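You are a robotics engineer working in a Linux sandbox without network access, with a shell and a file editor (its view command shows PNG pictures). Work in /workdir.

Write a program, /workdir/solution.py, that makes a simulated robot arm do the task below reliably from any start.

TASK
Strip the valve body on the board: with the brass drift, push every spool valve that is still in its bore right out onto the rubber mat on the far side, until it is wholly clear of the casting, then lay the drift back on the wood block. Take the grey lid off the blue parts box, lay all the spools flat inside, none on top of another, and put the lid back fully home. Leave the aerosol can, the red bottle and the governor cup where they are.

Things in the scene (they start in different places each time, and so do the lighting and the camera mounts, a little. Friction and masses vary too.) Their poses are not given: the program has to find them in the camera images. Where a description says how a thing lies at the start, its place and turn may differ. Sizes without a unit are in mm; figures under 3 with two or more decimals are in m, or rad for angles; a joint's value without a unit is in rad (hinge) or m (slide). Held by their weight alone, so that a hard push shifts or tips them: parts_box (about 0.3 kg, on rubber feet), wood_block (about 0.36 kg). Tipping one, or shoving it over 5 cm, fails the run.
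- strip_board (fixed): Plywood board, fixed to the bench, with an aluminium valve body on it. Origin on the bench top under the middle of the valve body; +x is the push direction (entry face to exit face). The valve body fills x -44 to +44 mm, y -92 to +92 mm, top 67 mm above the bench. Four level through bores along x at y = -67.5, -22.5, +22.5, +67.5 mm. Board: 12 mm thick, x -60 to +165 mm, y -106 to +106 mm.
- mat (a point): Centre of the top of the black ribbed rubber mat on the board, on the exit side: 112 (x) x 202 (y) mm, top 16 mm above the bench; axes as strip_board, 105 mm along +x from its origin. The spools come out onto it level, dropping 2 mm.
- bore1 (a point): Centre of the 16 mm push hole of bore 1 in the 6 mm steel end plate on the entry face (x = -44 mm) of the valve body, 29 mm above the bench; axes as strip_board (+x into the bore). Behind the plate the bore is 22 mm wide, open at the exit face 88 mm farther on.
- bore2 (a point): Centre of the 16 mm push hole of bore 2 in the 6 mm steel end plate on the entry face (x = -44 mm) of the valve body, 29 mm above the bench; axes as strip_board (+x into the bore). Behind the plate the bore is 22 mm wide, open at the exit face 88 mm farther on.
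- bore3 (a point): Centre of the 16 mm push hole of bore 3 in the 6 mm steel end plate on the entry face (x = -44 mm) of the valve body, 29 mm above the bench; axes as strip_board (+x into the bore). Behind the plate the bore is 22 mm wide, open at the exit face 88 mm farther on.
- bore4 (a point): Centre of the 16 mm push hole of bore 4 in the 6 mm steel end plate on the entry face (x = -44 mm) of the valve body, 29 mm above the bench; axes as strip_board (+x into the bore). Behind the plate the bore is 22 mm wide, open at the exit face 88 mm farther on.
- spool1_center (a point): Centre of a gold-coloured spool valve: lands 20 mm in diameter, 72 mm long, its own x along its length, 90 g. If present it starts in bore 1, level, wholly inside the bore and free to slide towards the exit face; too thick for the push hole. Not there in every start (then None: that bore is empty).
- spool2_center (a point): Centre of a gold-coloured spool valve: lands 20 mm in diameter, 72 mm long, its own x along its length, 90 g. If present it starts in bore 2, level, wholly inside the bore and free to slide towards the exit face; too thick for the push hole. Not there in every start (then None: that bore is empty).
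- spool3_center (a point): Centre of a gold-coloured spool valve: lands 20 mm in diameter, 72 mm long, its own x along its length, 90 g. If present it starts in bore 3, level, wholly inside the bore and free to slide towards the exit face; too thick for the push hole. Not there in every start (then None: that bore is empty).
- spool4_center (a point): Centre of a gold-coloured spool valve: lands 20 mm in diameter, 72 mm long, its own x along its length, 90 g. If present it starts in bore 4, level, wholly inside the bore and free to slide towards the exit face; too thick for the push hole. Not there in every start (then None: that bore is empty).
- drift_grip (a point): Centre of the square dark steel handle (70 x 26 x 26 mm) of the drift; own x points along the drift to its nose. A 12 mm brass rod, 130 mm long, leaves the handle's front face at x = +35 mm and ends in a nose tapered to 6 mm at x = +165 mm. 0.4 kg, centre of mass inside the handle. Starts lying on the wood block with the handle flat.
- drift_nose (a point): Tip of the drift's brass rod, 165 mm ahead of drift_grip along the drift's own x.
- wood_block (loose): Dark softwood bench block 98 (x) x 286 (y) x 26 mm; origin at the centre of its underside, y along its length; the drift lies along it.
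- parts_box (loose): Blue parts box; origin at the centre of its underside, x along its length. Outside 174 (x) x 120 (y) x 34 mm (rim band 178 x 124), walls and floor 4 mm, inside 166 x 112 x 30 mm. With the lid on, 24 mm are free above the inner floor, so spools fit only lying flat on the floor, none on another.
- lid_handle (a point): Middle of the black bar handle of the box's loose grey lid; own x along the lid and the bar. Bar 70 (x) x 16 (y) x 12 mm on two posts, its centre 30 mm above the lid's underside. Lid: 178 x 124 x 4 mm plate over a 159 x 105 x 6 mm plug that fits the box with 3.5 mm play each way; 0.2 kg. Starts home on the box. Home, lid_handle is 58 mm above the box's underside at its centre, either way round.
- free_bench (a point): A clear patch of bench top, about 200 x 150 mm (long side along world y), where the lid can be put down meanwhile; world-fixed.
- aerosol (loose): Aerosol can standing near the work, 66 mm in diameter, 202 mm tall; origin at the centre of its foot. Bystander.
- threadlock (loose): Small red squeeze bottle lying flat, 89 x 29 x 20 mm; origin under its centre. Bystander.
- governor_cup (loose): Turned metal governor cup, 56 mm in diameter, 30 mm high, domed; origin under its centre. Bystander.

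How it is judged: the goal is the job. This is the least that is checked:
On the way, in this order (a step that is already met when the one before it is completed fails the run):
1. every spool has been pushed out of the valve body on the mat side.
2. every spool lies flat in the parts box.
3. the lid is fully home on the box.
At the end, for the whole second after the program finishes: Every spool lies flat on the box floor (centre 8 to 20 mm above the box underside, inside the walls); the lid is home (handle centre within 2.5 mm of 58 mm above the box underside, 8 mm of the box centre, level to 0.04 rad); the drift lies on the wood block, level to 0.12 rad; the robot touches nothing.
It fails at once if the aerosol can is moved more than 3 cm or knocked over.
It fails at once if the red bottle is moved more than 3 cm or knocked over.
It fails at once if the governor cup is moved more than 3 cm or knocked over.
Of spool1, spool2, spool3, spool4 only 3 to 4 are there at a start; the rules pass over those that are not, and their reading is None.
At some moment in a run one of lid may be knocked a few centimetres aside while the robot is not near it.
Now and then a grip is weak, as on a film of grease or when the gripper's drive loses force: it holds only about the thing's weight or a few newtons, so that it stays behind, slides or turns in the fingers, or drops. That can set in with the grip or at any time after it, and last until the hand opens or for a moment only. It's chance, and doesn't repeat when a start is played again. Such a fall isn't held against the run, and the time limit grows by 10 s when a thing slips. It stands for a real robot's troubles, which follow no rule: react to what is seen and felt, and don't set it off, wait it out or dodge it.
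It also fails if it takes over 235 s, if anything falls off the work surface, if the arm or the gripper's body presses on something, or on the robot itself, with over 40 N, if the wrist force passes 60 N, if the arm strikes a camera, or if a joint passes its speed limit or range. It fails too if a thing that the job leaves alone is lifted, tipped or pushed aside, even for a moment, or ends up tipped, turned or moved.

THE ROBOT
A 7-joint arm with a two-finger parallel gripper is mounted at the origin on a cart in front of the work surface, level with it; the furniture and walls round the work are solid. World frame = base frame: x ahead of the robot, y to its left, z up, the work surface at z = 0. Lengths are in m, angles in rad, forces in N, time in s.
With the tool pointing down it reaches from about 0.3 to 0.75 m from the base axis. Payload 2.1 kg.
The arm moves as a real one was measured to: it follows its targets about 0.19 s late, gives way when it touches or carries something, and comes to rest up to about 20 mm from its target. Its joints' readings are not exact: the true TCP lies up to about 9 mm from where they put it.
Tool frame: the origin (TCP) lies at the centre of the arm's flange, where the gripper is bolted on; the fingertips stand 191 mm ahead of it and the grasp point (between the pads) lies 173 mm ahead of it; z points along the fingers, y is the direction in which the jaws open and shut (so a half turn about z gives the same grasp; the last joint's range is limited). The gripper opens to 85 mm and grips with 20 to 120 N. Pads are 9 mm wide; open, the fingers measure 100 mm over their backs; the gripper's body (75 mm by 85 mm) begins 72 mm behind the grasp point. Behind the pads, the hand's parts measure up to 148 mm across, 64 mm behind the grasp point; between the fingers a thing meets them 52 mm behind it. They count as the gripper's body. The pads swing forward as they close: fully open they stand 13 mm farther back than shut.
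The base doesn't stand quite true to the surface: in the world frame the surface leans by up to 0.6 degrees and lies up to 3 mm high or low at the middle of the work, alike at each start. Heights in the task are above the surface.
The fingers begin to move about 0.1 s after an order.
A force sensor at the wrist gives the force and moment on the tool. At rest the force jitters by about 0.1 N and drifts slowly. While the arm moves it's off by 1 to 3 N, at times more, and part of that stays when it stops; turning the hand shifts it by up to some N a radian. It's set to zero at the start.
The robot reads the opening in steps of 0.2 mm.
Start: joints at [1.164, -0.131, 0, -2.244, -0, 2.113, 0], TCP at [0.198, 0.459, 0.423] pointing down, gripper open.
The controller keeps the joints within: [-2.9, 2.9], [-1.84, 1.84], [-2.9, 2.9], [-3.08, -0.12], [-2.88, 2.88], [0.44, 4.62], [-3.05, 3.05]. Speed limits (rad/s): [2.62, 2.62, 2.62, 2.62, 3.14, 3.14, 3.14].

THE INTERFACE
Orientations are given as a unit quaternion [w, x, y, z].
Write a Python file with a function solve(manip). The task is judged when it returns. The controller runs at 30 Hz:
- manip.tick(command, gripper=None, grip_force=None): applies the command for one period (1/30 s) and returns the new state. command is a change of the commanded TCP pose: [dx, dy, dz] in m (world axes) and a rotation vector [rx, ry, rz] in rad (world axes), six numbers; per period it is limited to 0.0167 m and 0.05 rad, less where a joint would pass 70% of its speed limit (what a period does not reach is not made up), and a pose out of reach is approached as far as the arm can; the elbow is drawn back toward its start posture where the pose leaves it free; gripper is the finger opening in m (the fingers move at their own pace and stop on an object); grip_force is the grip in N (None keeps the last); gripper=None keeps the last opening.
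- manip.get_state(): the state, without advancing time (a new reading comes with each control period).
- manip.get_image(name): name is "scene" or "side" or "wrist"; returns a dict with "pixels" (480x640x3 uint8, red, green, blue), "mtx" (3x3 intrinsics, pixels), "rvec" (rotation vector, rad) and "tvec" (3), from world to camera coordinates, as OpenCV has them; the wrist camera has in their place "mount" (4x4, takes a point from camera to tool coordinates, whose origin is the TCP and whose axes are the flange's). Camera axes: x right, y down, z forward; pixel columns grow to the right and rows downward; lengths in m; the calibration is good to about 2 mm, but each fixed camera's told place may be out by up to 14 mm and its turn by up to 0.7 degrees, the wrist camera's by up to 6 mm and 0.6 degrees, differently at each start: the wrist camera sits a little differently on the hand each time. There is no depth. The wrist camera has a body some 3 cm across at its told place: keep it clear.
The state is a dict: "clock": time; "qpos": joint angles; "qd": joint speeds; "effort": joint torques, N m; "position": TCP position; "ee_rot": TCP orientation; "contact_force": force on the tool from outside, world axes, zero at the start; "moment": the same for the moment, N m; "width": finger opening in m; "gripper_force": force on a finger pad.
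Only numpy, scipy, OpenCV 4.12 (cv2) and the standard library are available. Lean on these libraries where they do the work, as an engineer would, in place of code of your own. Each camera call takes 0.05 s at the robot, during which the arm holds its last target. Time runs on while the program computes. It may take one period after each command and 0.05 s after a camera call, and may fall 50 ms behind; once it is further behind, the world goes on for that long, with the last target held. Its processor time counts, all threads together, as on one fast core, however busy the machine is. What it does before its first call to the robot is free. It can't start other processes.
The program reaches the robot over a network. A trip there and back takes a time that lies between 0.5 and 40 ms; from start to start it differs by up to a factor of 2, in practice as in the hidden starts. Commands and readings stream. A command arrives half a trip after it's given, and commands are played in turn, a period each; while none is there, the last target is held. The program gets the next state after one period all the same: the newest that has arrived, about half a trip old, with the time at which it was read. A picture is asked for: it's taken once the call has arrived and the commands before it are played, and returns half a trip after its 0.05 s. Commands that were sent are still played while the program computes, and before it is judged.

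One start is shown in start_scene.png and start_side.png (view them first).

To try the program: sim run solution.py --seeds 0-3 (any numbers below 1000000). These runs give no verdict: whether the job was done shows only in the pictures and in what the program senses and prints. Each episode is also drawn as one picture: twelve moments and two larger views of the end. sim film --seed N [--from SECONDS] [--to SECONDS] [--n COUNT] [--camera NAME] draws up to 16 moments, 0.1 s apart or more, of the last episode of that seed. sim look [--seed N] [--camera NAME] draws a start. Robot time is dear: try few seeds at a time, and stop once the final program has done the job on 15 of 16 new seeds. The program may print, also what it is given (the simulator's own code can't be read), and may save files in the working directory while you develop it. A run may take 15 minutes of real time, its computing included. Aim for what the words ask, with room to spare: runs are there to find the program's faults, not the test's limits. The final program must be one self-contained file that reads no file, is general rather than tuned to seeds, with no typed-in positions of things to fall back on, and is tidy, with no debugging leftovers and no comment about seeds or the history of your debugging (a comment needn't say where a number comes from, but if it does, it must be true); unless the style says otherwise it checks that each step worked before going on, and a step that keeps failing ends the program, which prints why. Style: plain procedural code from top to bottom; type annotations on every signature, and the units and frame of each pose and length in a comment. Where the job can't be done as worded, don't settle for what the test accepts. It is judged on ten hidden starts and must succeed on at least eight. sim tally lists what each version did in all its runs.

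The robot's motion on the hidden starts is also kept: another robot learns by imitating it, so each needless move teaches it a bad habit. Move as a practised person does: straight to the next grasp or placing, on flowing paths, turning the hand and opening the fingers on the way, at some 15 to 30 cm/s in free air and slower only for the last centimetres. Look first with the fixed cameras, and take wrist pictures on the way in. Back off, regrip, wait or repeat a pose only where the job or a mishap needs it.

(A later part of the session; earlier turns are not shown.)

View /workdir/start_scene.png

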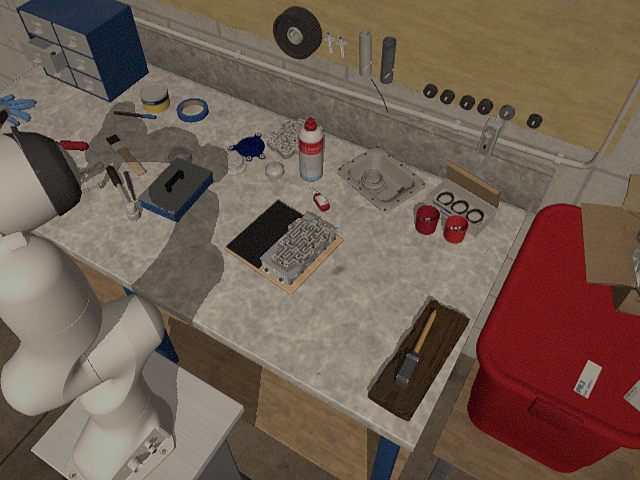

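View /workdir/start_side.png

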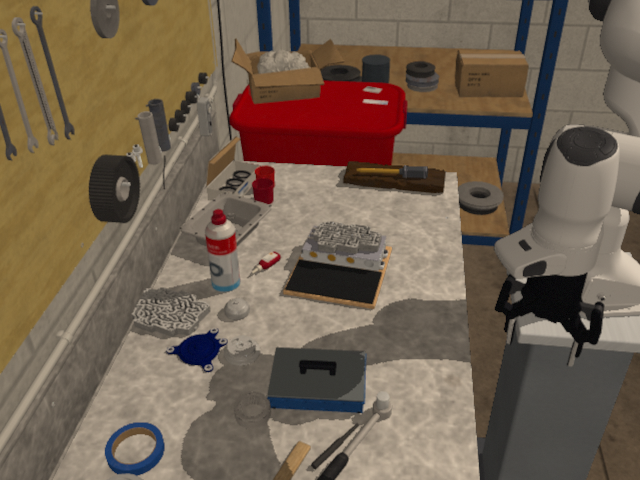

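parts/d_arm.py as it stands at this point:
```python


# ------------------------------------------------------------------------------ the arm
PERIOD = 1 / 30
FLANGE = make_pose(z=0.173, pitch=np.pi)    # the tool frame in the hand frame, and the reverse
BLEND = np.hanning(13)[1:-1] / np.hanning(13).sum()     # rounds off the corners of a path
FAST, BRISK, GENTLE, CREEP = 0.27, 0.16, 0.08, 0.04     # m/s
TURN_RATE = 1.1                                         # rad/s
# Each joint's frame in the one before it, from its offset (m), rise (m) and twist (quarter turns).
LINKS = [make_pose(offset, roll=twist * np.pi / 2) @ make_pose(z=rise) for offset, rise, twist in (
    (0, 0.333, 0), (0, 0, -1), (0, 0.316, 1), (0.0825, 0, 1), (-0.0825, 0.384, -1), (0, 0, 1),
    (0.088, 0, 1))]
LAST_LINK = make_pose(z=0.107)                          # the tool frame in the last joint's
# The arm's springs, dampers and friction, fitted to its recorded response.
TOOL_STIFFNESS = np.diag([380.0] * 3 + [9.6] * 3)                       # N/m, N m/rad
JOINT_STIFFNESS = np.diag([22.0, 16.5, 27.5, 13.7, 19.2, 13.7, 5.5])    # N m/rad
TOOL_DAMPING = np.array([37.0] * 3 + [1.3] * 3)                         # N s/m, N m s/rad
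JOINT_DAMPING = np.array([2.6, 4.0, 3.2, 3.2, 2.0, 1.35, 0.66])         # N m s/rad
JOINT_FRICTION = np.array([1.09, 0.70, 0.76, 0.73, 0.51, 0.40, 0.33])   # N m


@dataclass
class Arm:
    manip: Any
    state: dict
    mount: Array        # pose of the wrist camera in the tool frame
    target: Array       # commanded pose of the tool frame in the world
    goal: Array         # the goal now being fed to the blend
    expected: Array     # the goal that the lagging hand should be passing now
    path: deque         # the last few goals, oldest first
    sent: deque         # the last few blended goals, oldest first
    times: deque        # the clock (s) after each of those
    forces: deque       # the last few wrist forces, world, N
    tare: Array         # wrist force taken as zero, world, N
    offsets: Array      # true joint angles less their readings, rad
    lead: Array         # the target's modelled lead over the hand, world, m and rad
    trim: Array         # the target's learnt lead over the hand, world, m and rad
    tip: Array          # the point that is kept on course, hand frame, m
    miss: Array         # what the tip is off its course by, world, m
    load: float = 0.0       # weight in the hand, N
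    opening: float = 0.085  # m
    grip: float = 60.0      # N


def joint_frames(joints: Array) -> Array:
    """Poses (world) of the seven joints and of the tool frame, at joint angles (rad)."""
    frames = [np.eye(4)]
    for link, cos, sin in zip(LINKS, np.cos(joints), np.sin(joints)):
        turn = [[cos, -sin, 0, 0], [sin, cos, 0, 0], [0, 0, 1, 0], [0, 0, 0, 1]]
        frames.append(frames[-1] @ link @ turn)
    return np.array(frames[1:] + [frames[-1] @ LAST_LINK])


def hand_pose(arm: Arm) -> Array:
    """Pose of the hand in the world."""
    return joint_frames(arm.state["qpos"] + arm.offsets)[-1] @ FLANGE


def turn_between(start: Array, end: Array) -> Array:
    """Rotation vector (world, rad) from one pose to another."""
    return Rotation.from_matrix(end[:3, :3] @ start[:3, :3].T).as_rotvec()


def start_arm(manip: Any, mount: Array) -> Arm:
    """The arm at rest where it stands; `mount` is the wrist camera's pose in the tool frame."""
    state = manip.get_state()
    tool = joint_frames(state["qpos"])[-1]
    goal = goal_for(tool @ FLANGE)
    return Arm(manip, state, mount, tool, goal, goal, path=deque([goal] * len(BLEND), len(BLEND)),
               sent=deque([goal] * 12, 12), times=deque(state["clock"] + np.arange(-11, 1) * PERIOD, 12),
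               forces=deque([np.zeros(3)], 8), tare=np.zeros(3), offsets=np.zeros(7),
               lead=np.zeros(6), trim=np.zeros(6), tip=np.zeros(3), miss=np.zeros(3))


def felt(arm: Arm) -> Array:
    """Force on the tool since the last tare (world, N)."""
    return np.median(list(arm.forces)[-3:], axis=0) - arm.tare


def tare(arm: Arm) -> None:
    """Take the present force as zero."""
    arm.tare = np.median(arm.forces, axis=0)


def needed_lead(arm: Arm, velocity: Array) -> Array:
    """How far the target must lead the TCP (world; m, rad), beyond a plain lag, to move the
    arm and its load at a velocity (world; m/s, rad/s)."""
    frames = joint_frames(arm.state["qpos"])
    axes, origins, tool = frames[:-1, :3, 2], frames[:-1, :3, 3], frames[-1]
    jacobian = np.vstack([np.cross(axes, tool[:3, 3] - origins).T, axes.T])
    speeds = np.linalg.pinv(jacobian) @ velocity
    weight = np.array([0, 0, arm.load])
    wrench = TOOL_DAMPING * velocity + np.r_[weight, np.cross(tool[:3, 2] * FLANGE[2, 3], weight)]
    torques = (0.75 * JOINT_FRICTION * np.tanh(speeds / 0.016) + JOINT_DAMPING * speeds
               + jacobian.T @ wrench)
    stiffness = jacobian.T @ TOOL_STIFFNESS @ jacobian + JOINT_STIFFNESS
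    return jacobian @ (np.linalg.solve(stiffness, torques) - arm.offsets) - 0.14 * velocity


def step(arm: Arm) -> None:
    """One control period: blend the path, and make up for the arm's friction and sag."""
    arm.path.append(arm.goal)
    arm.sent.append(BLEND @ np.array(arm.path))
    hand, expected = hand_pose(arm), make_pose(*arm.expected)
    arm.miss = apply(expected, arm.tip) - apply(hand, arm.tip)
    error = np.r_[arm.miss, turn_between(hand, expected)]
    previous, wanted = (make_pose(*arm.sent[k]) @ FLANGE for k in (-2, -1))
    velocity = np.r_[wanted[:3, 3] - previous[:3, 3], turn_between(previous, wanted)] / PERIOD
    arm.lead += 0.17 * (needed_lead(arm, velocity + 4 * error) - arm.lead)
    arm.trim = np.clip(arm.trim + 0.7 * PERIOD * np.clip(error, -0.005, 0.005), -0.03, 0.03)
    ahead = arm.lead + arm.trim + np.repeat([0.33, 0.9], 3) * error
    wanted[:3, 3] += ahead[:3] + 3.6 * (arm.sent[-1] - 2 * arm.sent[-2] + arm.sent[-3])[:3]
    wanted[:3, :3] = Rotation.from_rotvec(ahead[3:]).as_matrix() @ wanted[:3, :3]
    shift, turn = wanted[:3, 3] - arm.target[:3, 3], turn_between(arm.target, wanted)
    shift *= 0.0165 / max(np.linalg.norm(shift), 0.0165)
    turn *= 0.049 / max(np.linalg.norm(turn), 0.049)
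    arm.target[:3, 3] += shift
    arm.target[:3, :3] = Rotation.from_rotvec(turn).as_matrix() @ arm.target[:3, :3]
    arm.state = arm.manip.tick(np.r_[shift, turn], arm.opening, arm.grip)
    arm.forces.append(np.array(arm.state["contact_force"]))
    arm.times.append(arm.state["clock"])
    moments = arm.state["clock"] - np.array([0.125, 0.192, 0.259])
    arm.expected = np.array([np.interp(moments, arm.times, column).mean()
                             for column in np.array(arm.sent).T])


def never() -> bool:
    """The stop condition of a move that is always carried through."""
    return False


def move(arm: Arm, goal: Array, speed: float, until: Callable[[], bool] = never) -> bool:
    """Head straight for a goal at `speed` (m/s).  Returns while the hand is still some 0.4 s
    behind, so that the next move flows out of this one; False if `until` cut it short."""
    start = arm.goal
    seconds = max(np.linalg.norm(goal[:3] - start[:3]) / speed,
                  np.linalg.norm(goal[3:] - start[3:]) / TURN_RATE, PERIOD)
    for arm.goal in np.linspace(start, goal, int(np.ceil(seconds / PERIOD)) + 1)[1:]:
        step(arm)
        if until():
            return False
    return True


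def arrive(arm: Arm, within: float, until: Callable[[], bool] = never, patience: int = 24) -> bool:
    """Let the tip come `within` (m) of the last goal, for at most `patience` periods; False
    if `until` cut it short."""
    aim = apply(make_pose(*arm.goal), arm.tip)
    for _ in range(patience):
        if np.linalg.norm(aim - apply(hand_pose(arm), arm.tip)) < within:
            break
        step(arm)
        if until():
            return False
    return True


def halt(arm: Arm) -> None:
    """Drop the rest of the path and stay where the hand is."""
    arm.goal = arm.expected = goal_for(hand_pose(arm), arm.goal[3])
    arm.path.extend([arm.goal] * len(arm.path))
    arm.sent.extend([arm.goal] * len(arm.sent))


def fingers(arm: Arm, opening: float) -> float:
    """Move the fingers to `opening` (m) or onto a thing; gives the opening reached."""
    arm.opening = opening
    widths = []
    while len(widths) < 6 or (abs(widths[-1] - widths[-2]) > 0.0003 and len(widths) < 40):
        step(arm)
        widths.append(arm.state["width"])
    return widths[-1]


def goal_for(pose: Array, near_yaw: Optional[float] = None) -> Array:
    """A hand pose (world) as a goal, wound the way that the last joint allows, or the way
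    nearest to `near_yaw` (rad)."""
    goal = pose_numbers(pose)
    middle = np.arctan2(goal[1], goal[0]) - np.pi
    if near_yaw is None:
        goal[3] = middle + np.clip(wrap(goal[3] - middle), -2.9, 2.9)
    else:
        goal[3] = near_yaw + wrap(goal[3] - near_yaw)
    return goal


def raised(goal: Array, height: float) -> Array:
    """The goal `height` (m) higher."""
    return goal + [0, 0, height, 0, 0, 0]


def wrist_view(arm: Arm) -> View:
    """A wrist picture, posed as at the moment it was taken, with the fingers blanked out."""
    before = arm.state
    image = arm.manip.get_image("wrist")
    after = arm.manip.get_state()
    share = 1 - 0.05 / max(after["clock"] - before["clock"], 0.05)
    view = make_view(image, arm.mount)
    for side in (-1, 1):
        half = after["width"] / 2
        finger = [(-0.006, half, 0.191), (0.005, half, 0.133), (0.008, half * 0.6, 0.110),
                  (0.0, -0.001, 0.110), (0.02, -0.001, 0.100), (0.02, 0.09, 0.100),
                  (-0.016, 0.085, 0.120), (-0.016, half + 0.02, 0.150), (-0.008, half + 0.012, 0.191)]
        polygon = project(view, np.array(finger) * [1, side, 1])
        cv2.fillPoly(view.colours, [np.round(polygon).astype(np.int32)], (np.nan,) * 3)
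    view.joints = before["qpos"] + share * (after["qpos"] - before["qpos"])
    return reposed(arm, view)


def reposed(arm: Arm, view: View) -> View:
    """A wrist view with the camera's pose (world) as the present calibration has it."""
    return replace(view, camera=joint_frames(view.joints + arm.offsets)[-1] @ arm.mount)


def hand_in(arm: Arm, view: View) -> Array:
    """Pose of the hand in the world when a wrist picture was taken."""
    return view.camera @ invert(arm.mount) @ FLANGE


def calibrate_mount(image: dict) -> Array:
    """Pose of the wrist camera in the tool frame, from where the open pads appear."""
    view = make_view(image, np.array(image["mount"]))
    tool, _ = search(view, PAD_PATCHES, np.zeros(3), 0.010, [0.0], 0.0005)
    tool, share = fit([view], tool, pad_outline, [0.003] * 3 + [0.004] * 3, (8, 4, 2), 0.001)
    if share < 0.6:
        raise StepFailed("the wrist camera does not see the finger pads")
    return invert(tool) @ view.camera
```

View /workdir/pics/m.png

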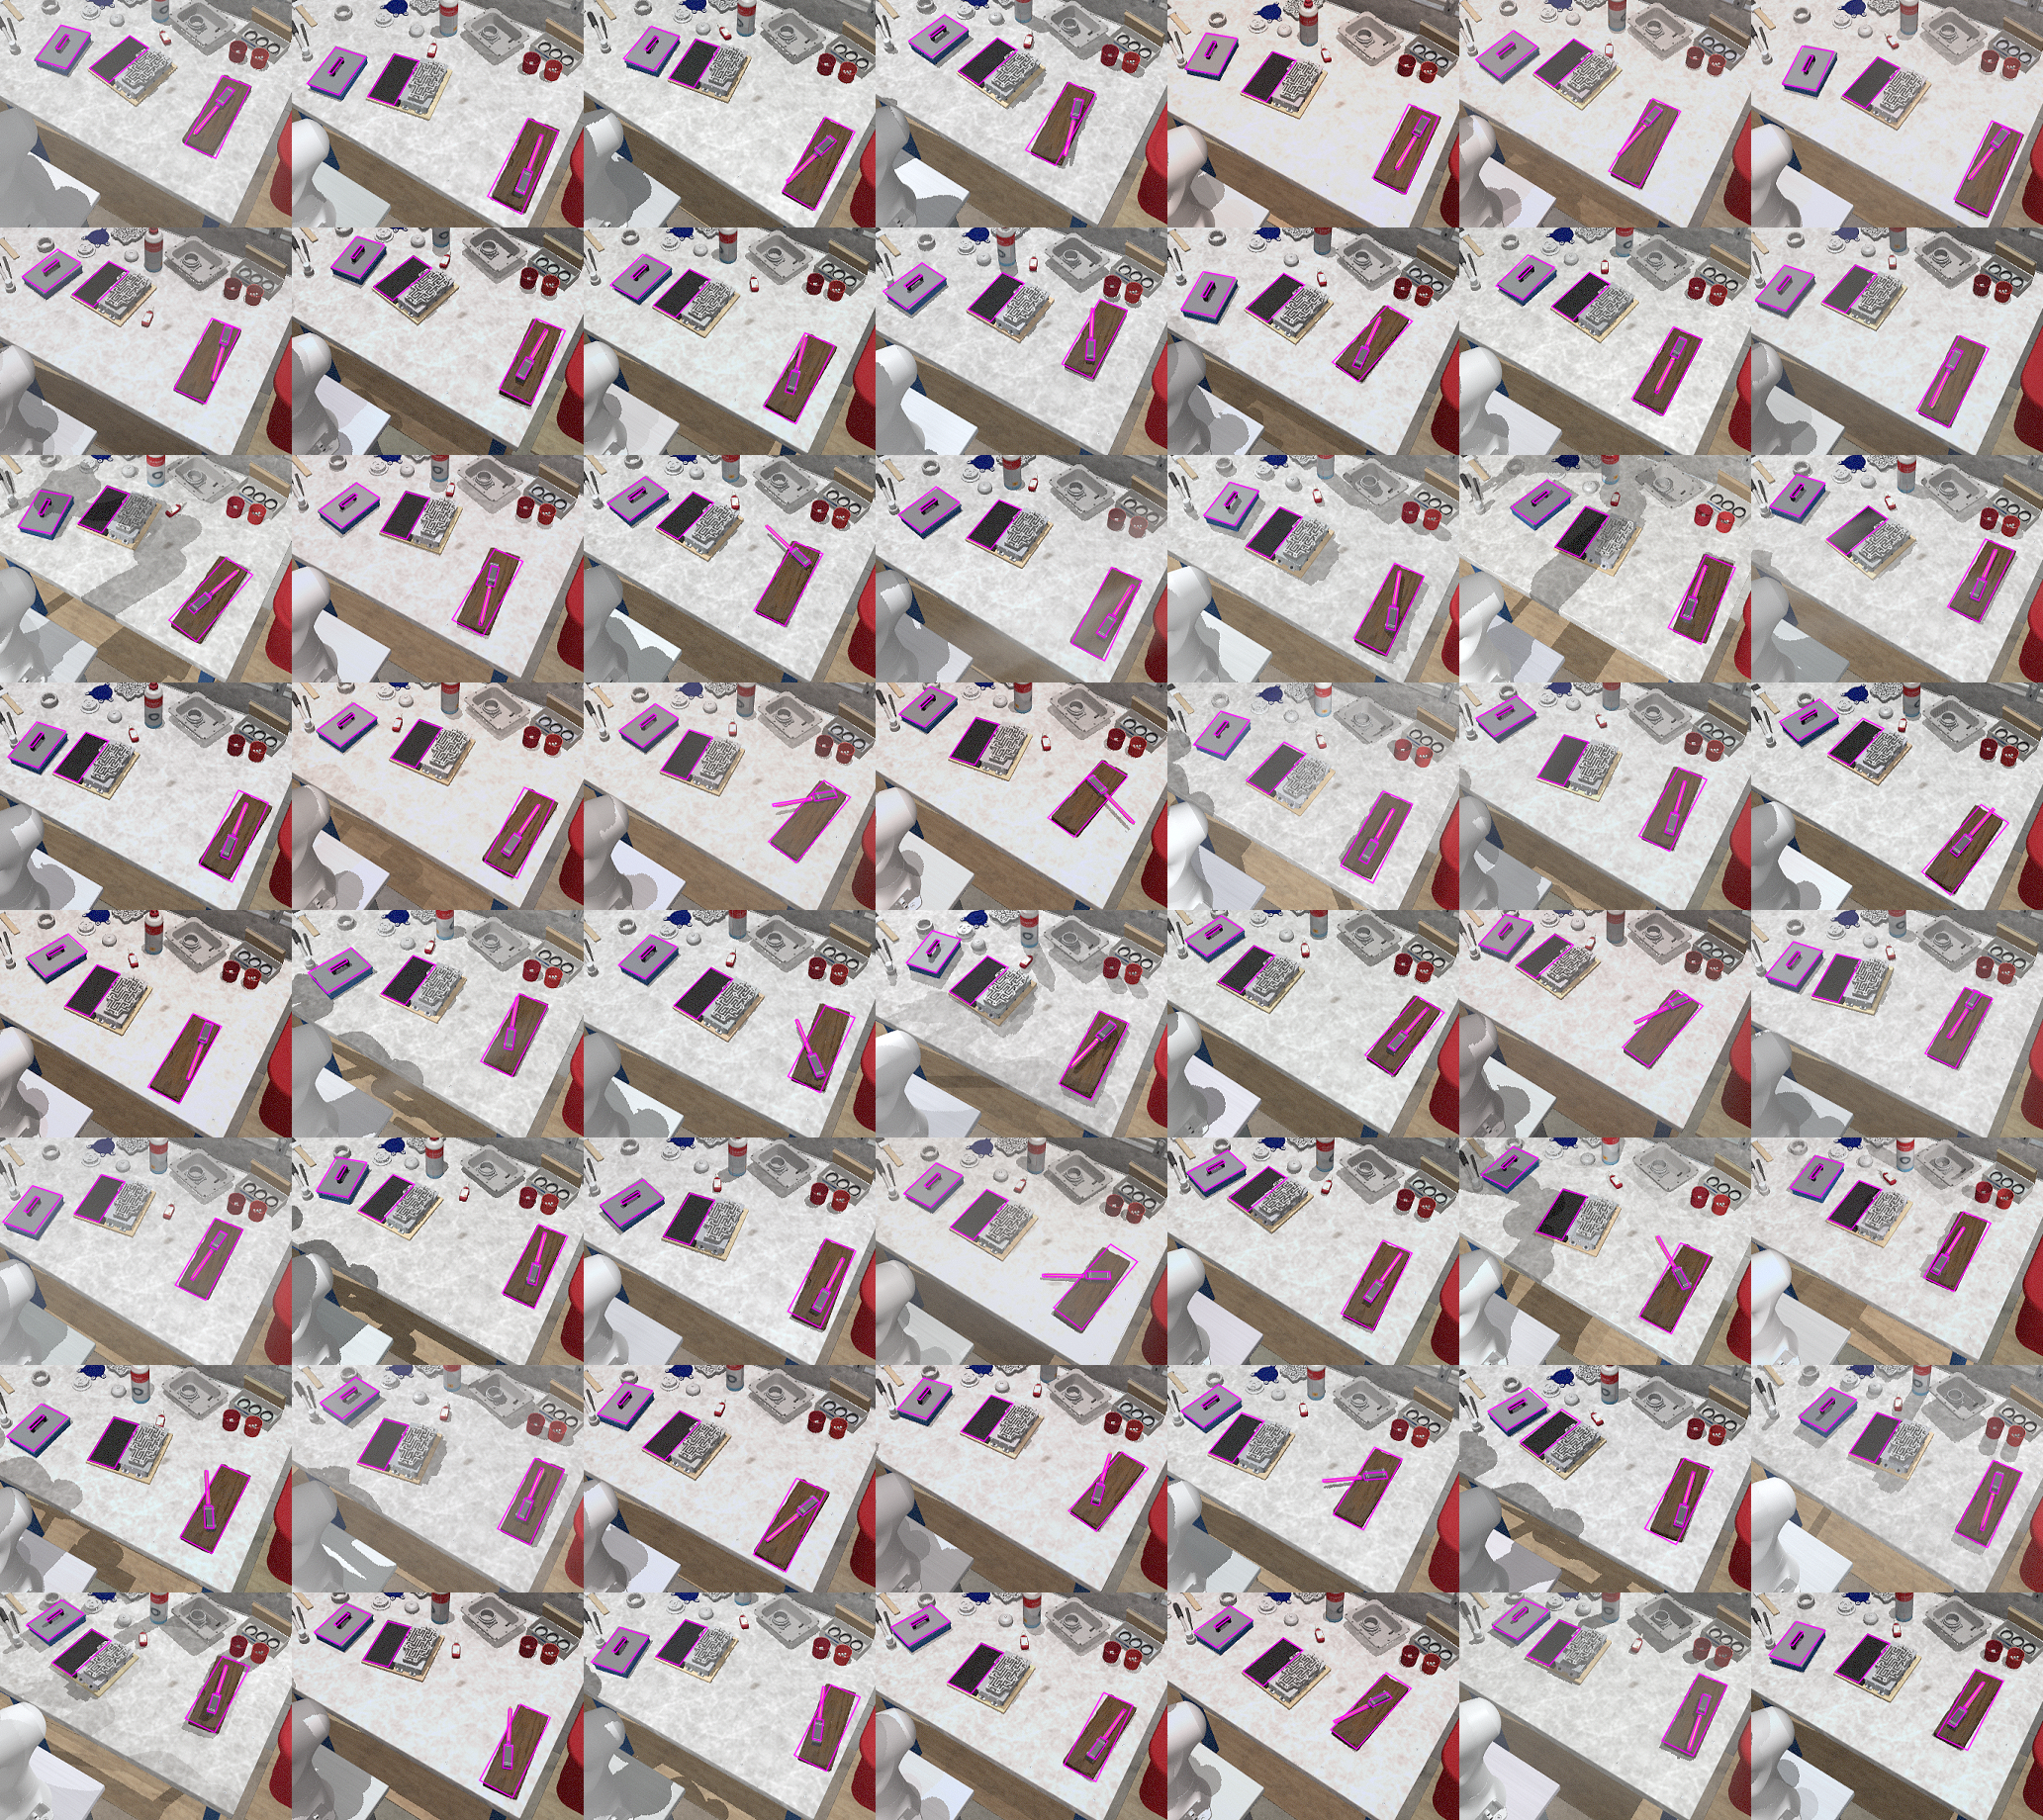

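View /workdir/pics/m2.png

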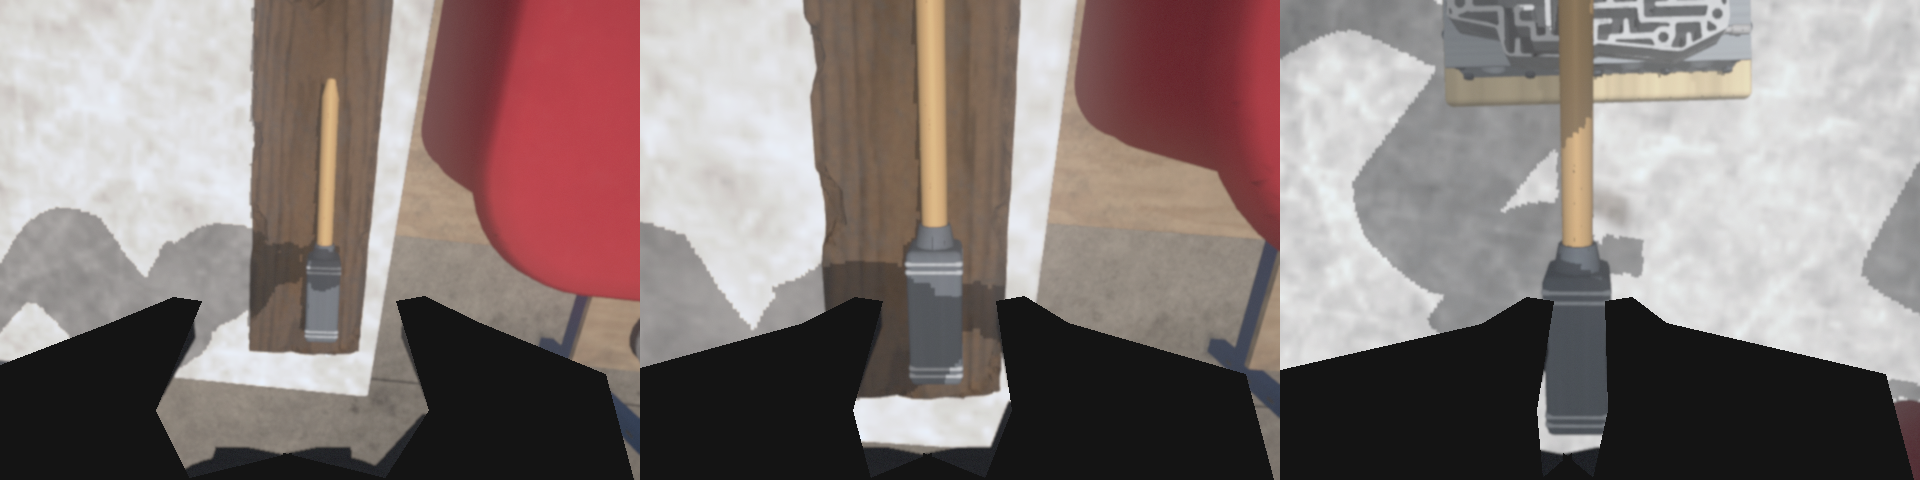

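```bash
cd /workdir; export OPENBLAS_NUM_THREADS=1; sed -i 's/(0.0, -0.001, 0.110), (0.02, -0.001, 0.100), (0.02, 0.09, 0.100),/(-0.003, half * 0.6, 0.100), (-0.003, -0.001, 0.100), (0.02, -0.001, 0.100),\n                  (0.02, 0.12, 0.100),/; s/(-0.016, 0.085, 0.120)/(-0.016, 0.11, 0.120)/' parts/d_arm.py
cat > parts/e_job.py <<'E'


# ------------------------------------------------------------------------------ the scene
WORK_CENTRE = np.array([0.52, 0.0, 0.0])    # middle of the arm's reach on the bench, world, m
BORES = (-0.0675, -0.0225, 0.0225, 0.0675)  # y of the bores, board frame, m
ENTRY, EXIT, BORE_HEIGHT = -0.044, 0.044, 0.029     # faces' x and bores' z, board frame, m
NOSE = np.array([0.165, 0.0, 0.0])          # drift frame, m
PADS = make_pose(z=0.165)                   # the middle of the pads in the tool frame
TRIES = 5


@dataclass
class Job:
    arm: Arm
    first_scene: View   # the scene camera's picture of the start
    board: Array        # poses in the world, as last seen
    block: Array
    drift: Array
    box: Array
    lid: Array          # of the middle of its handle bar
    bores: list         # y (board frame, m) of the bores that still hold a spool
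    spool_count: int
    certainty: Array    # information matrix of the calibration; see sight_board
    board_as_seen: dict     # pose of the board in the world by each fixed camera's own account


def around(yaw: float, spread: float, spacing: float) -> Array:
    """Headings (rad) up to `spread` either side of `yaw`."""
    return yaw + np.arange(-spread, spread + spacing / 2, spacing)


def find_board(view: View, centre: Array, reach: Any, yaws: Array) -> Array:
    """Pose of the board (world) in a fixed camera's view, within `reach` of `centre` (world, m)."""
    board, _ = search(view, BOARD_PATCHES, centre, reach, yaws, 0.01)
    board, score = search(view, BOARD_PATCHES, board[:3, 3], 0.016, around(yaw_of(board), 0.12, 0.03), 0.004)
    if score < 0.5:
        raise StepFailed("a fixed camera does not see the board")
    return board


def filled_bores(side: View, board: Array) -> list[float]:
    """y (board frame, m) of the bores whose exit shows gold; `board` (world) as this view has it."""
    y, z = np.meshgrid(np.linspace(-0.009, 0.009, 9), np.linspace(-0.006, 0.014, 11))
    mouths = [np.dstack([np.full_like(y, EXIT), bore + y, BORE_HEIGHT + z]) for bore in BORES]
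    warmth = [np.percentile(shade(colours_at(side, project(side, apply(board, mouth))), "warmth"), 70)
              for mouth in mouths]
    note("bores", np.round(warmth, 2))
    return [bore for bore, value in zip(BORES, warmth) if value > 0.2]


def survey(manip: Any) -> Job:
    """Find everything roughly with the fixed cameras, before the arm moves."""
    scene, side = fixed_view(manip.get_image("scene")), fixed_view(manip.get_image("side"))
    mount = calibrate_mount(manip.get_image("wrist"))
    board = find_board(scene, WORK_CENTRE, (0.16, 0.25), around(0, np.pi, 0.25))
    side_board = find_board(side, board[:3, 3], 0.08, around(yaw_of(board), 0, 1))
    block, block_score = search(scene, BLOCK_PATCHES, WORK_CENTRE, (0.16, 0.5), around(0, 1.5, 0.25), 0.012)
    block, _ = search(scene, BLOCK_PATCHES, block[:3, 3], 0.02, around(yaw_of(block), 0.16, 0.04), 0.005)
    drift, drift_score = search(scene, DRIFT_PATCHES, block[:3, 3] + [0, 0, 0.039], (0.13, 0.13),
                                around(0, np.pi, 0.1), 0.007)
    box, box_score = search(scene, BOX_PATCHES, WORK_CENTRE, (0.16, 0.5), around(0, 1.5, 0.2), 0.01)
    if block_score < 0.3 or drift_score < 0.6 or box_score < 0.6:
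        raise StepFailed("the scene camera does not see the wood block, the drift and the box")
    bores = filled_bores(side, side_board)
    if len(bores) < 3:
        bores = list(BORES)
    doubt = np.r_[[0.009] * 6, 0.004, 0.004, 0.03, 0.03, 0.003, 0.006, 0.006, 0.1]
    return Job(start_arm(manip, mount), scene, board, block, drift, box, box @ make_pose(z=0.058),
               bores, len(bores), np.diag(doubt ** -2.0), {"scene": board, "side": side_board})


def sight_board(job: Job, view: View, guess: Array) -> bool:
    """Refine the calibration from a wrist view of the board, which is near `guess` (world).
    The board never moves, so its views from different places tell the offsets of joints 2 to 7
    (rad) and the camera's tilt about the pads (rad), as well as the board's own pose."""
    arm = job.arm
    seen, share = fit([view], guess, board_outline, [0.006, 0.006, 0.006, 0.015, 0.015, 0.04], spacing=0.005)
    note("sight", round(share, 2), pose_numbers(invert(job.board) @ seen) * 1e3)
    if share < 0.55:
        return False
    match = find_edges(view, seen, board_outline, 2, 0.005)
    noise = 0.1 * np.sqrt(len(match[0]))    # pixels; neighbouring edge points err alike
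    root = np.linalg.cholesky(job.certainty).T

    def changed(change: Array) -> tuple[Array, Array, Array]:
        tilt = nudged(PADS, np.r_[0, 0, 0, change[6:8], 0]) @ invert(PADS)
        return arm.offsets + np.r_[0, change[:6]], tilt @ arm.mount, nudged(job.board, change[8:])

    def misses(change: Array) -> Array:
        offsets, mount, board = changed(change)
        camera = joint_frames(view.joints + offsets)[-1] @ mount
        return np.r_[(edge_gaps(replace(view, camera=camera), board, match) - left) / noise, root @ change]

    left = edge_gaps(view, seen, match)
    result = least_squares(misses, np.zeros(14), method="lm", ftol=1e-2, xtol=1e-2)
    arm.offsets, arm.mount, job.board = changed(result.x)
    job.certainty = result.jac.T @ result.jac
    note("  cal", round(result.cost, 1), arm.offsets, pose_numbers(job.board))
    return True


def fixed_error(job: Job, name: str) -> Array:
    """What must be added to a position (world, m) given by a fixed camera."""
    mat = [0.105, 0, 0]
    return apply(job.board, mat) - apply(job.board_as_seen[name], mat)


def corrected(job: Job, view: View, name: str) -> View:
    """A fixed camera's view, shifted so that it puts the board where the arm finds it."""
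    return replace(view, camera=make_pose(*fixed_error(job, name)) @ view.camera)


def look(job: Job, name: str) -> View:
    """A new, corrected view from a fixed camera."""
    return corrected(job, fixed_view(job.arm.manip.get_image(name)), name)


def resting(job: Job, pose: Array, height: float) -> Array:
    """The pose (world) laid parallel to the bench, `height` (m) above it."""
    on_board = invert(job.board) @ pose
    return job.board @ make_pose(*on_board[:2, 3], height, yaw_of(on_board))


def pass_over_board(job: Job, onward: Array) -> None:
    """Swing over the mat towards the goal `onward`, calibrating on the way."""
    arm = job.arm
    via = np.r_[apply(job.board, [0.09, 0, 0.20]), 0, 0, 0]
    first, second = np.linalg.norm(via[:3] - arm.goal[:3]), np.linalg.norm(onward[:3] - via[:3])
    via[3] = arm.goal[3] + (onward[3] - arm.goal[3]) * first / (first + second)
    move(arm, via, FAST)
    views = [wrist_view(arm)]
    move(arm, via + (onward - via) * min(0.13 / second, 1), FAST)
    views.append(wrist_view(arm))
    for view in views:
        move(arm, arm.goal + (onward - arm.goal) * 0.3, FAST)
        view = reposed(arm, view)
        guess, _ = search(view, BOARD_PATCHES, job.board[:3, 3], 0.04,
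                          around(yaw_of(job.board), 0.06, 0.03), 0.004)
        if sight_board(job, view, guess):
            continue
    shift = make_pose(*fixed_error(job, "scene"))
    job.block, job.drift = resting(job, shift @ job.block, 0), resting(job, shift @ job.drift, 0.039)
    job.box, job.lid = resting(job, shift @ job.box, 0), resting(job, shift @ job.lid, 0.058)
    job.first_scene = corrected(job, job.first_scene, "scene")


# ------------------------------------------------------------------------------ handling

def close_in(arm: Arm, goal: Array) -> None:
    """Come down onto a goal, gently over the last stretch."""
    move(arm, raised(goal, 0.015), BRISK)
    move(arm, goal, 0.06)
    arrive(arm, 0.002)


def grasp(arm: Arm, width: float, grip: float, weight: float) -> bool:
    """Close on a thing `width` (m) wide with `grip` (N); whether it is between the pads."""
    arm.grip = grip
    held = abs(fingers(arm, 0.0) - width) < 0.006
    arm.load = weight if held else 0.0
    return held


def release(arm: Arm, opening: float) -> None:
    """Open the fingers to `opening` (m)."""
    arm.load = 0.0
    fingers(arm, opening)


def emptied(arm: Arm) -> Callable[[], bool]:
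    """A stop condition: the fingers have shut because the thing is gone."""
    return lambda: arm.state["width"] < 0.006


def set_down(arm: Arm, goal: Array) -> bool:
    """Lower the load to a goal at which it should just touch; False if it was lost on the way."""
    lost = emptied(arm)
    if not (move(arm, raised(goal, 0.014), BRISK, lost)):
        return False
    tare(arm)
    stopped = lambda: lost() or felt(arm)[2] > arm.load + 6
    if not (move(arm, raised(goal, -0.001), 0.05, stopped) and arrive(arm, 0.0025, stopped, 16)):
        halt(arm)
    return not lost()
E
cat > parts/f_drift.py <<'E'


# ------------------------------------------------------------------------------ the drift
DRIFT_GRIP = make_pose(0.018, 0, 0.008)     # the hand in the drift's frame, over its balance point
DRIFT_LOOK = make_pose(0.045, 0, 0.150)     # the hand in the drift's frame, seeing all of it
DEPTHS = np.array([-0.012, 0.012, 0.040, 0.070, 0.085, 0.098])     # of the nose past the entry face, m


def measure_drift(views: Sequence[View], guess: Array, shift: float, tilt: float) -> tuple[Array, float]:
    """Pose of the drift (world) and share of its outline matched, from a guess that may be
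    out by `shift` (m) and by `tilt` (rad) in pitch."""
    doubt = [shift, shift, shift, 1e-4, tilt, 0.04]
    pose, _ = fit(views, guess, rod_outline, doubt, (9, 4), 0.005)
    return fit(views, pose, drift_outline, doubt, (2,), 0.005)


def in_bore(job: Job, drift: Array) -> bool:
    """Whether the nose of the drift at a pose (world) is inside the valve body."""
    x, y, z = apply(invert(job.board) @ drift, NOSE)
    return ENTRY < x < EXIT + 0.03 and abs(y) < 0.085 and z < 0.05


def take_drift(job: Job, upset: bool) -> Optional[Array]:
    """Grasp the drift near job.drift; gives its pose in the hand frame, or None.  If `upset`,
    it need not be lying level."""
    arm = job.arm
    tilt = 0.15 if upset else 0.002
    above = goal_for(resting(job, job.drift, job.drift[2, 3]) @ DRIFT_LOOK)
    move(arm, above, FAST)
    arm.opening = 0.055
    move(arm, raised(above, -0.05), BRISK)
    high = wrist_view(arm)
    if not in_bore(job, job.drift):
        found, score = search(high, DRIFT_PATCHES, job.drift[:3, 3], 0.025,
                              around(yaw_of(job.drift), 0.12, 0.04), 0.003)
        if score < 0.7:
            return None
        job.drift = found if upset else resting(job, found, 0.039)
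    job.drift, share = measure_drift([high], job.drift, 0.005, tilt)
    note("drift high", share, pose_numbers(job.drift))
    move(arm, raised(goal_for(resting(job, job.drift, job.drift[2, 3]) @ DRIFT_GRIP), 0.035), BRISK)
    low = wrist_view(arm)
    job.drift, share = measure_drift([high, low], job.drift, 0.003, tilt)
    note("drift low", share, pose_numbers(job.drift))
    close_in(arm, goal_for(job.drift @ DRIFT_GRIP))
    if not grasp(arm, 0.024, 110, 3.9):
        return None
    view = wrist_view(arm)
    hand = hand_in(arm, view)
    x, _, z, _, pitch, _ = pose_numbers(invert(hand) @ job.drift)
    drift, share = measure_drift([view], hand @ make_pose(x, 0, z, 0, pitch), 0.002, 0.001)
    note("held", share, pose_numbers(invert(hand) @ drift))
    return invert(hand) @ drift


def still_held(arm: Arm, view: View, held: Array) -> bool:
    """Whether a wrist view shows the drift where it was gripped (`held`, hand frame)."""
    before = hand_in(arm, view) @ held
    now, share = fit([view], before, drift_outline, [0.003, 0.002, 0.003, 1e-4, 0.05, 0.02], (4, 2), 0.006)
    marks = [(-0.027, 0, 0.013), (0.027, 0, 0.013), (0.045, 0, 0.006), (0.11, 0, 0)]
    shifts = np.abs(project(view, apply(now, marks)) - project(view, apply(before, marks)))
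    note("still", round(share, 2), np.round(shifts[:3, 1], 1), np.round(shifts[3, 0], 1))
    return share > 0.45 and shifts[:3, 1].max() < 1.6 and shifts[3, 0] < 6


def push_pitches(job: Job) -> Array:
    """Nose-down pitch (rad) of the drift at each of DEPTHS: enough to carry its handle over the
    wood block or the red bottle if they lie before the bores, and no more than the bore allows."""
    x, y = np.meshgrid(np.arange(0.02, 0.23, 0.004), np.arange(-0.095, 0.096, 0.004))
    lane = apply(job.board, np.dstack([ENTRY - x, y, np.full_like(x, 0.015)]))
    on_block = np.all(np.abs(apply(invert(job.block), lane)[..., :2]) < [0.057, 0.151], axis=-1)
    red = shade(colours_at(job.first_scene, project(job.first_scene, lane)), "red") > 0.5
    pitches = np.full(len(DEPTHS), 0.025)
    for cells, height in ((on_block, 0.026), (red, 0.020)):
        if cells.sum() > 3:
            gap = x[cells].min()
            needed = (height + 0.017 - BORE_HEIGHT) / np.maximum(gap, 0.130 - DEPTHS)
            passing = np.r_[True, 0.2 - DEPTHS[:-1] > gap]
            pitches = np.maximum(pitches, np.where(passing, needed, 0))
    pitches = np.maximum.accumulate(pitches[::-1])[::-1]
    return np.minimum(pitches, np.minimum(0.0062 / np.maximum(DEPTHS - 0.015, 0.001), 0.14))


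def push_goal(job: Job, held: Array, hole: Array, depth: float, pitch: float) -> Array:
    """Goal that puts the drift's nose `depth` (m) into the hole at (y, z) (board frame, m)."""
    drift = make_pose(ENTRY + 0.003, *hole, 0, pitch) @ make_pose(depth - 0.003 - NOSE[0])
    return goal_for(job.board @ drift @ invert(held))


def push_through(job: Job, held: Array, hole: Array, pitches: Array) -> Optional[bool]:
    """One stroke into the hole at (y, z) (board frame, m) and out again.  True if it went right
    through, False if it was blocked, None if the drift slipped in the fingers."""
    arm = job.arm
    goals = [push_goal(job, held, hole, *pair) for pair in zip(DEPTHS, pitches)]
    lost = emptied(arm)
    if not (move(arm, goals[0], BRISK, lost) and arrive(arm, 0.004, lost)):
        return None
    if not still_held(arm, wrist_view(arm), held):
        return None
    tare(arm)

    def depth() -> float:
        return apply(invert(job.board) @ hand_pose(arm), arm.tip)[0] - ENTRY

    def blocked() -> bool:
        return lost() or np.linalg.norm(felt(arm)) > 14 or arm.miss @ job.board[:3, 0] > 0.012

    speeds = (0.05, 0.10, 0.10, 0.08, 0.06)
    free = (all(move(arm, goal, speed, blocked) for goal, speed in zip(goals[1:], speeds))
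            and arrive(arm, 0.003, blocked, 14))
    reached = depth()
    note("push", hole, free, reached, felt(arm), arm.miss)
    if not free:
        halt(arm)
    if lost():
        return None
    gripped = still_held(arm, wrist_view(arm), held)
    if gripped and reached > EXIT - ENTRY + 0.004:
        job.bores.remove(min(job.bores, key=lambda bore: abs(bore - hole[0])))
    for goal, goal_depth in zip(goals[::-1], DEPTHS[::-1]):
        if goal_depth < max(reached - 0.01, 0) and not move(arm, goal, BRISK, lost):
            return None
    arrive(arm, 0.06, lost)
    return (reached > EXIT - ENTRY + 0.004) if gripped else None


def push_spools(job: Job, held: Array) -> None:
    """Carry the drift (`held`, hand frame) to the entry face and push the spools out, until
    all are out or the drift slips."""
    arm, lost = job.arm, emptied(job.arm)
    hand_y = apply(invert(job.board), arm.goal[:3])[1]
    job.bores.sort(key=lambda bore: -bore * np.sign(hand_y))
    overlook = goal_for(job.board @ make_pose(-0.205, job.bores[0], 0.15, 0, -0.28))
    if not (move(arm, raised(arm.goal, max(0.11 - arm.goal[2], 0.02)), BRISK, lost)
            and move(arm, overlook, FAST, lost) and move(arm, raised(overlook, -0.055), 0.13, lost)):
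        return
    view = wrist_view(arm)
    if not still_held(arm, view, held):
        return
    guess, _ = search(view, LEDGE_PATCHES, job.board[:3, 3], 0.016, around(yaw_of(job.board), 0.03, 0.03), 0.002)
    if not sight_board(job, view, resting(job, guess, 0)):
        raise StepFailed("the wrist camera does not see the entry side of the board")
    arm.tip = apply(held, NOSE)
    pitches = push_pitches(job)
    note("pitches", pitches)
    shifts = deque([(0, 0), (0, 0.004), (0, -0.004), (0.004, 0), (-0.004, 0), (0, 0.008)])  # y, z; m
    misses = 0
    while job.bores:
        hole = np.add((job.bores[0], BORE_HEIGHT + 0.01 * pitches[-1]), shifts[0])
        outcome = push_through(job, held, hole, pitches)
        if outcome is None:
            return
        if not outcome:
            shifts.rotate(-1)
            misses += 1
            if misses > len(shifts):
                raise StepFailed("the drift does not go through a bore")
        if len(job.bores) == 0:
            job.bores = filled_bores(look(job, "side"), job.board)


def lay_drift(job: Job, held: Array, slipped: bool) -> None:
    """Lay the drift (`held`, hand frame) along the wood block with its nose towards the robot."""
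    arm, lost = job.arm, emptied(job.arm)
    along = np.pi / 2 * -np.sign(job.block[0, 1])
    rest = resting(job, job.block @ make_pose(yaw=along) @ make_pose(-0.03), 0.039)
    goal = goal_for(rest @ invert(held))
    clear = raised(arm.goal, 0.16 if slipped else 0.05)
    clear[:3] -= 0.02 * make_pose(*arm.goal)[:3, 0]
    above = raised(goal_for(rest @ make_pose(0.09) @ invert(held)), 0.17) if slipped else raised(goal, 0.055)
    if move(arm, clear, BRISK, lost) and move(arm, above, FAST, lost) and set_down(arm, goal):
        release(arm, 0.055)
        job.drift = rest
E
cat > dev/s2.py <<'E'
def solve(manip):
    job=survey(manip);arm=job.arm;note('t',arm.state['clock'])
    pass_over_board(job,goal_for(job.drift@DRIFT_LOOK))
    held=take_drift(job,False)
    push_spools(job,held);arm.tip=np.zeros(3)
    lay_drift(job,held,False)
    move(arm,raised(arm.goal,.1),BRISK);wrist_view(arm)
    g=goal_for(job.lid@make_pose(yaw=np.pi if abs(yaw_of(job.lid))<1.5 else 0));move(arm,raised(g,.13),FAST);move(arm,raised(g,.07),BRISK);v=wrist_view(arm)
    p,s=search(v,LID_PATCHES,job.lid[:3,3],.05,around(yaw_of(job.lid),.2,.04),.003);p,sh=fit([v],resting(job,p,.058),lid_outline,[.005,.005,.005,.02,.02,.05]);note('lid',s,sh,pose_numbers(p))
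    g=goal_for(p@make_pose(0,0,.004,yaw=np.pi if abs(yaw_of(p))<1.5 else 0));close_in(arm,g);grasp(arm,.016,60,2);wrist_view(arm);note('w',arm.state['width'])
    move(arm,raised(g,.05),BRISK);d=np.array([.32,.1,.034,-4.71,0,0]);move(arm,raised(d,.07),FAST);wrist_view(arm);set_down(arm,d);release(arm,.04);move(arm,raised(d,.07),BRISK)
    g=goal_for(job.board@make_pose(.09,0,.034));move(arm,raised(g,.1),FAST);arrive(arm,.01);wrist_view(arm)
    g=goal_for(job.board@make_pose(.09,job.board_y if 0 else .0225,.034));move(arm,raised(g,.04),FAST);arrive(arm,.01);wrist_view(arm)
    g=goal_for(job.box@make_pose(0,0,.13,np.pi/2));move(arm,g,FAST);wrist_view(arm);arrive(arm,.01);wrist_view(arm);look(job,'side');look(job,'scene')
E
sed -i "s/^def note.*/def note(*a): LOG['notes'].append(a);print(round(LOG['ticks'][-1][0]['clock'],1) if LOG['ticks'] else 0,*a)/" dev/wrap.py
cat parts/*.py dev/s2.py dev/wrap.py > dev/run.py; sim run dev/run.py --seeds 1
```

```text
seed 1: ran (31.37 s, 0.83 s of it while the program computed)
  peaks (forces smoothed over 0.04 s; joint_speed as a share of its limit): {'wrist_N': 28.98, 'joint_speed': 0.47}
  printed:
    0 bores [ 0.81  0.82  0.78 -0.08]
    0 t 0.8083
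    3.8 sight 0.98 [-4.9727 -4.7806  5.6169 28.1092  5.0563 -5.0968]
    3.8   cal 0.5 [ 0.      0.0031 -0.001  -0.0041  0.004   0.0007  0.0002] [ 0.5295 -0.0325  0.0015  1.7634  0.0011  0.0008]
    4.1 sight 0.98 [-1.922   3.3474 -2.3875  2.8172 -0.8679 -5.3027]
    4.1   cal 3.6 [ 0.     -0.0008 -0.0002 -0.0056  0.0159 -0.0051  0.0132] [ 0.5225 -0.0308 -0.0001  1.746  -0.0033  0.0007]
    5.2 drift high 0.9491525423728814 [ 0.373  -0.4462  0.0387  0.0764  0.0012  0.0032]
    5.7 drift low 0.690677966101695 [ 0.3736 -0.4462  0.0404  0.0769  0.0013  0.0032]
    7.4 held 0.7142857142857143 [-0.0199  0.0003 -0.0064 -0.005  -0.0028  0.    ]
    9.9 still 0.91 [0.3 0.3 0.2] 0.1
    9.9 sight 0.94 [ 2.0038 -0.225  -0.5221  3.1523 -0.347   0.1677]
    9.9   cal 2.5 [ 0.     -0.0083  0.0027 -0.0097  0.0169 -0.0005  0.0129] [ 0.5239 -0.0284  0.0019  1.7494 -0.0053 -0.0058]
    9.9 pitches [0.025 0.025 0.025 0.025 0.025 0.025]
    11.1 still 1.0 [0.1 0.3 0.4] 0.2
    13.1 push [0.0225 0.0293] True 0.09611397842722302 [ 0.2967 -0.7582  0.9352] [-0.0007  0.0001 -0.0004]
    13.1 still 0.41 [0.1 0.3 0.2] 0.8
    20.7 lid 1.410460114479065 0.8634146341463415 [ 0.4227  0.2508  0.0632  0.1668 -0.0142  0.0034]
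    22.7 w 0.013439000000000001
    log 1915e0
seed 1 drawn, picture: /workdir/pics/film_12_1.png
1 run
```

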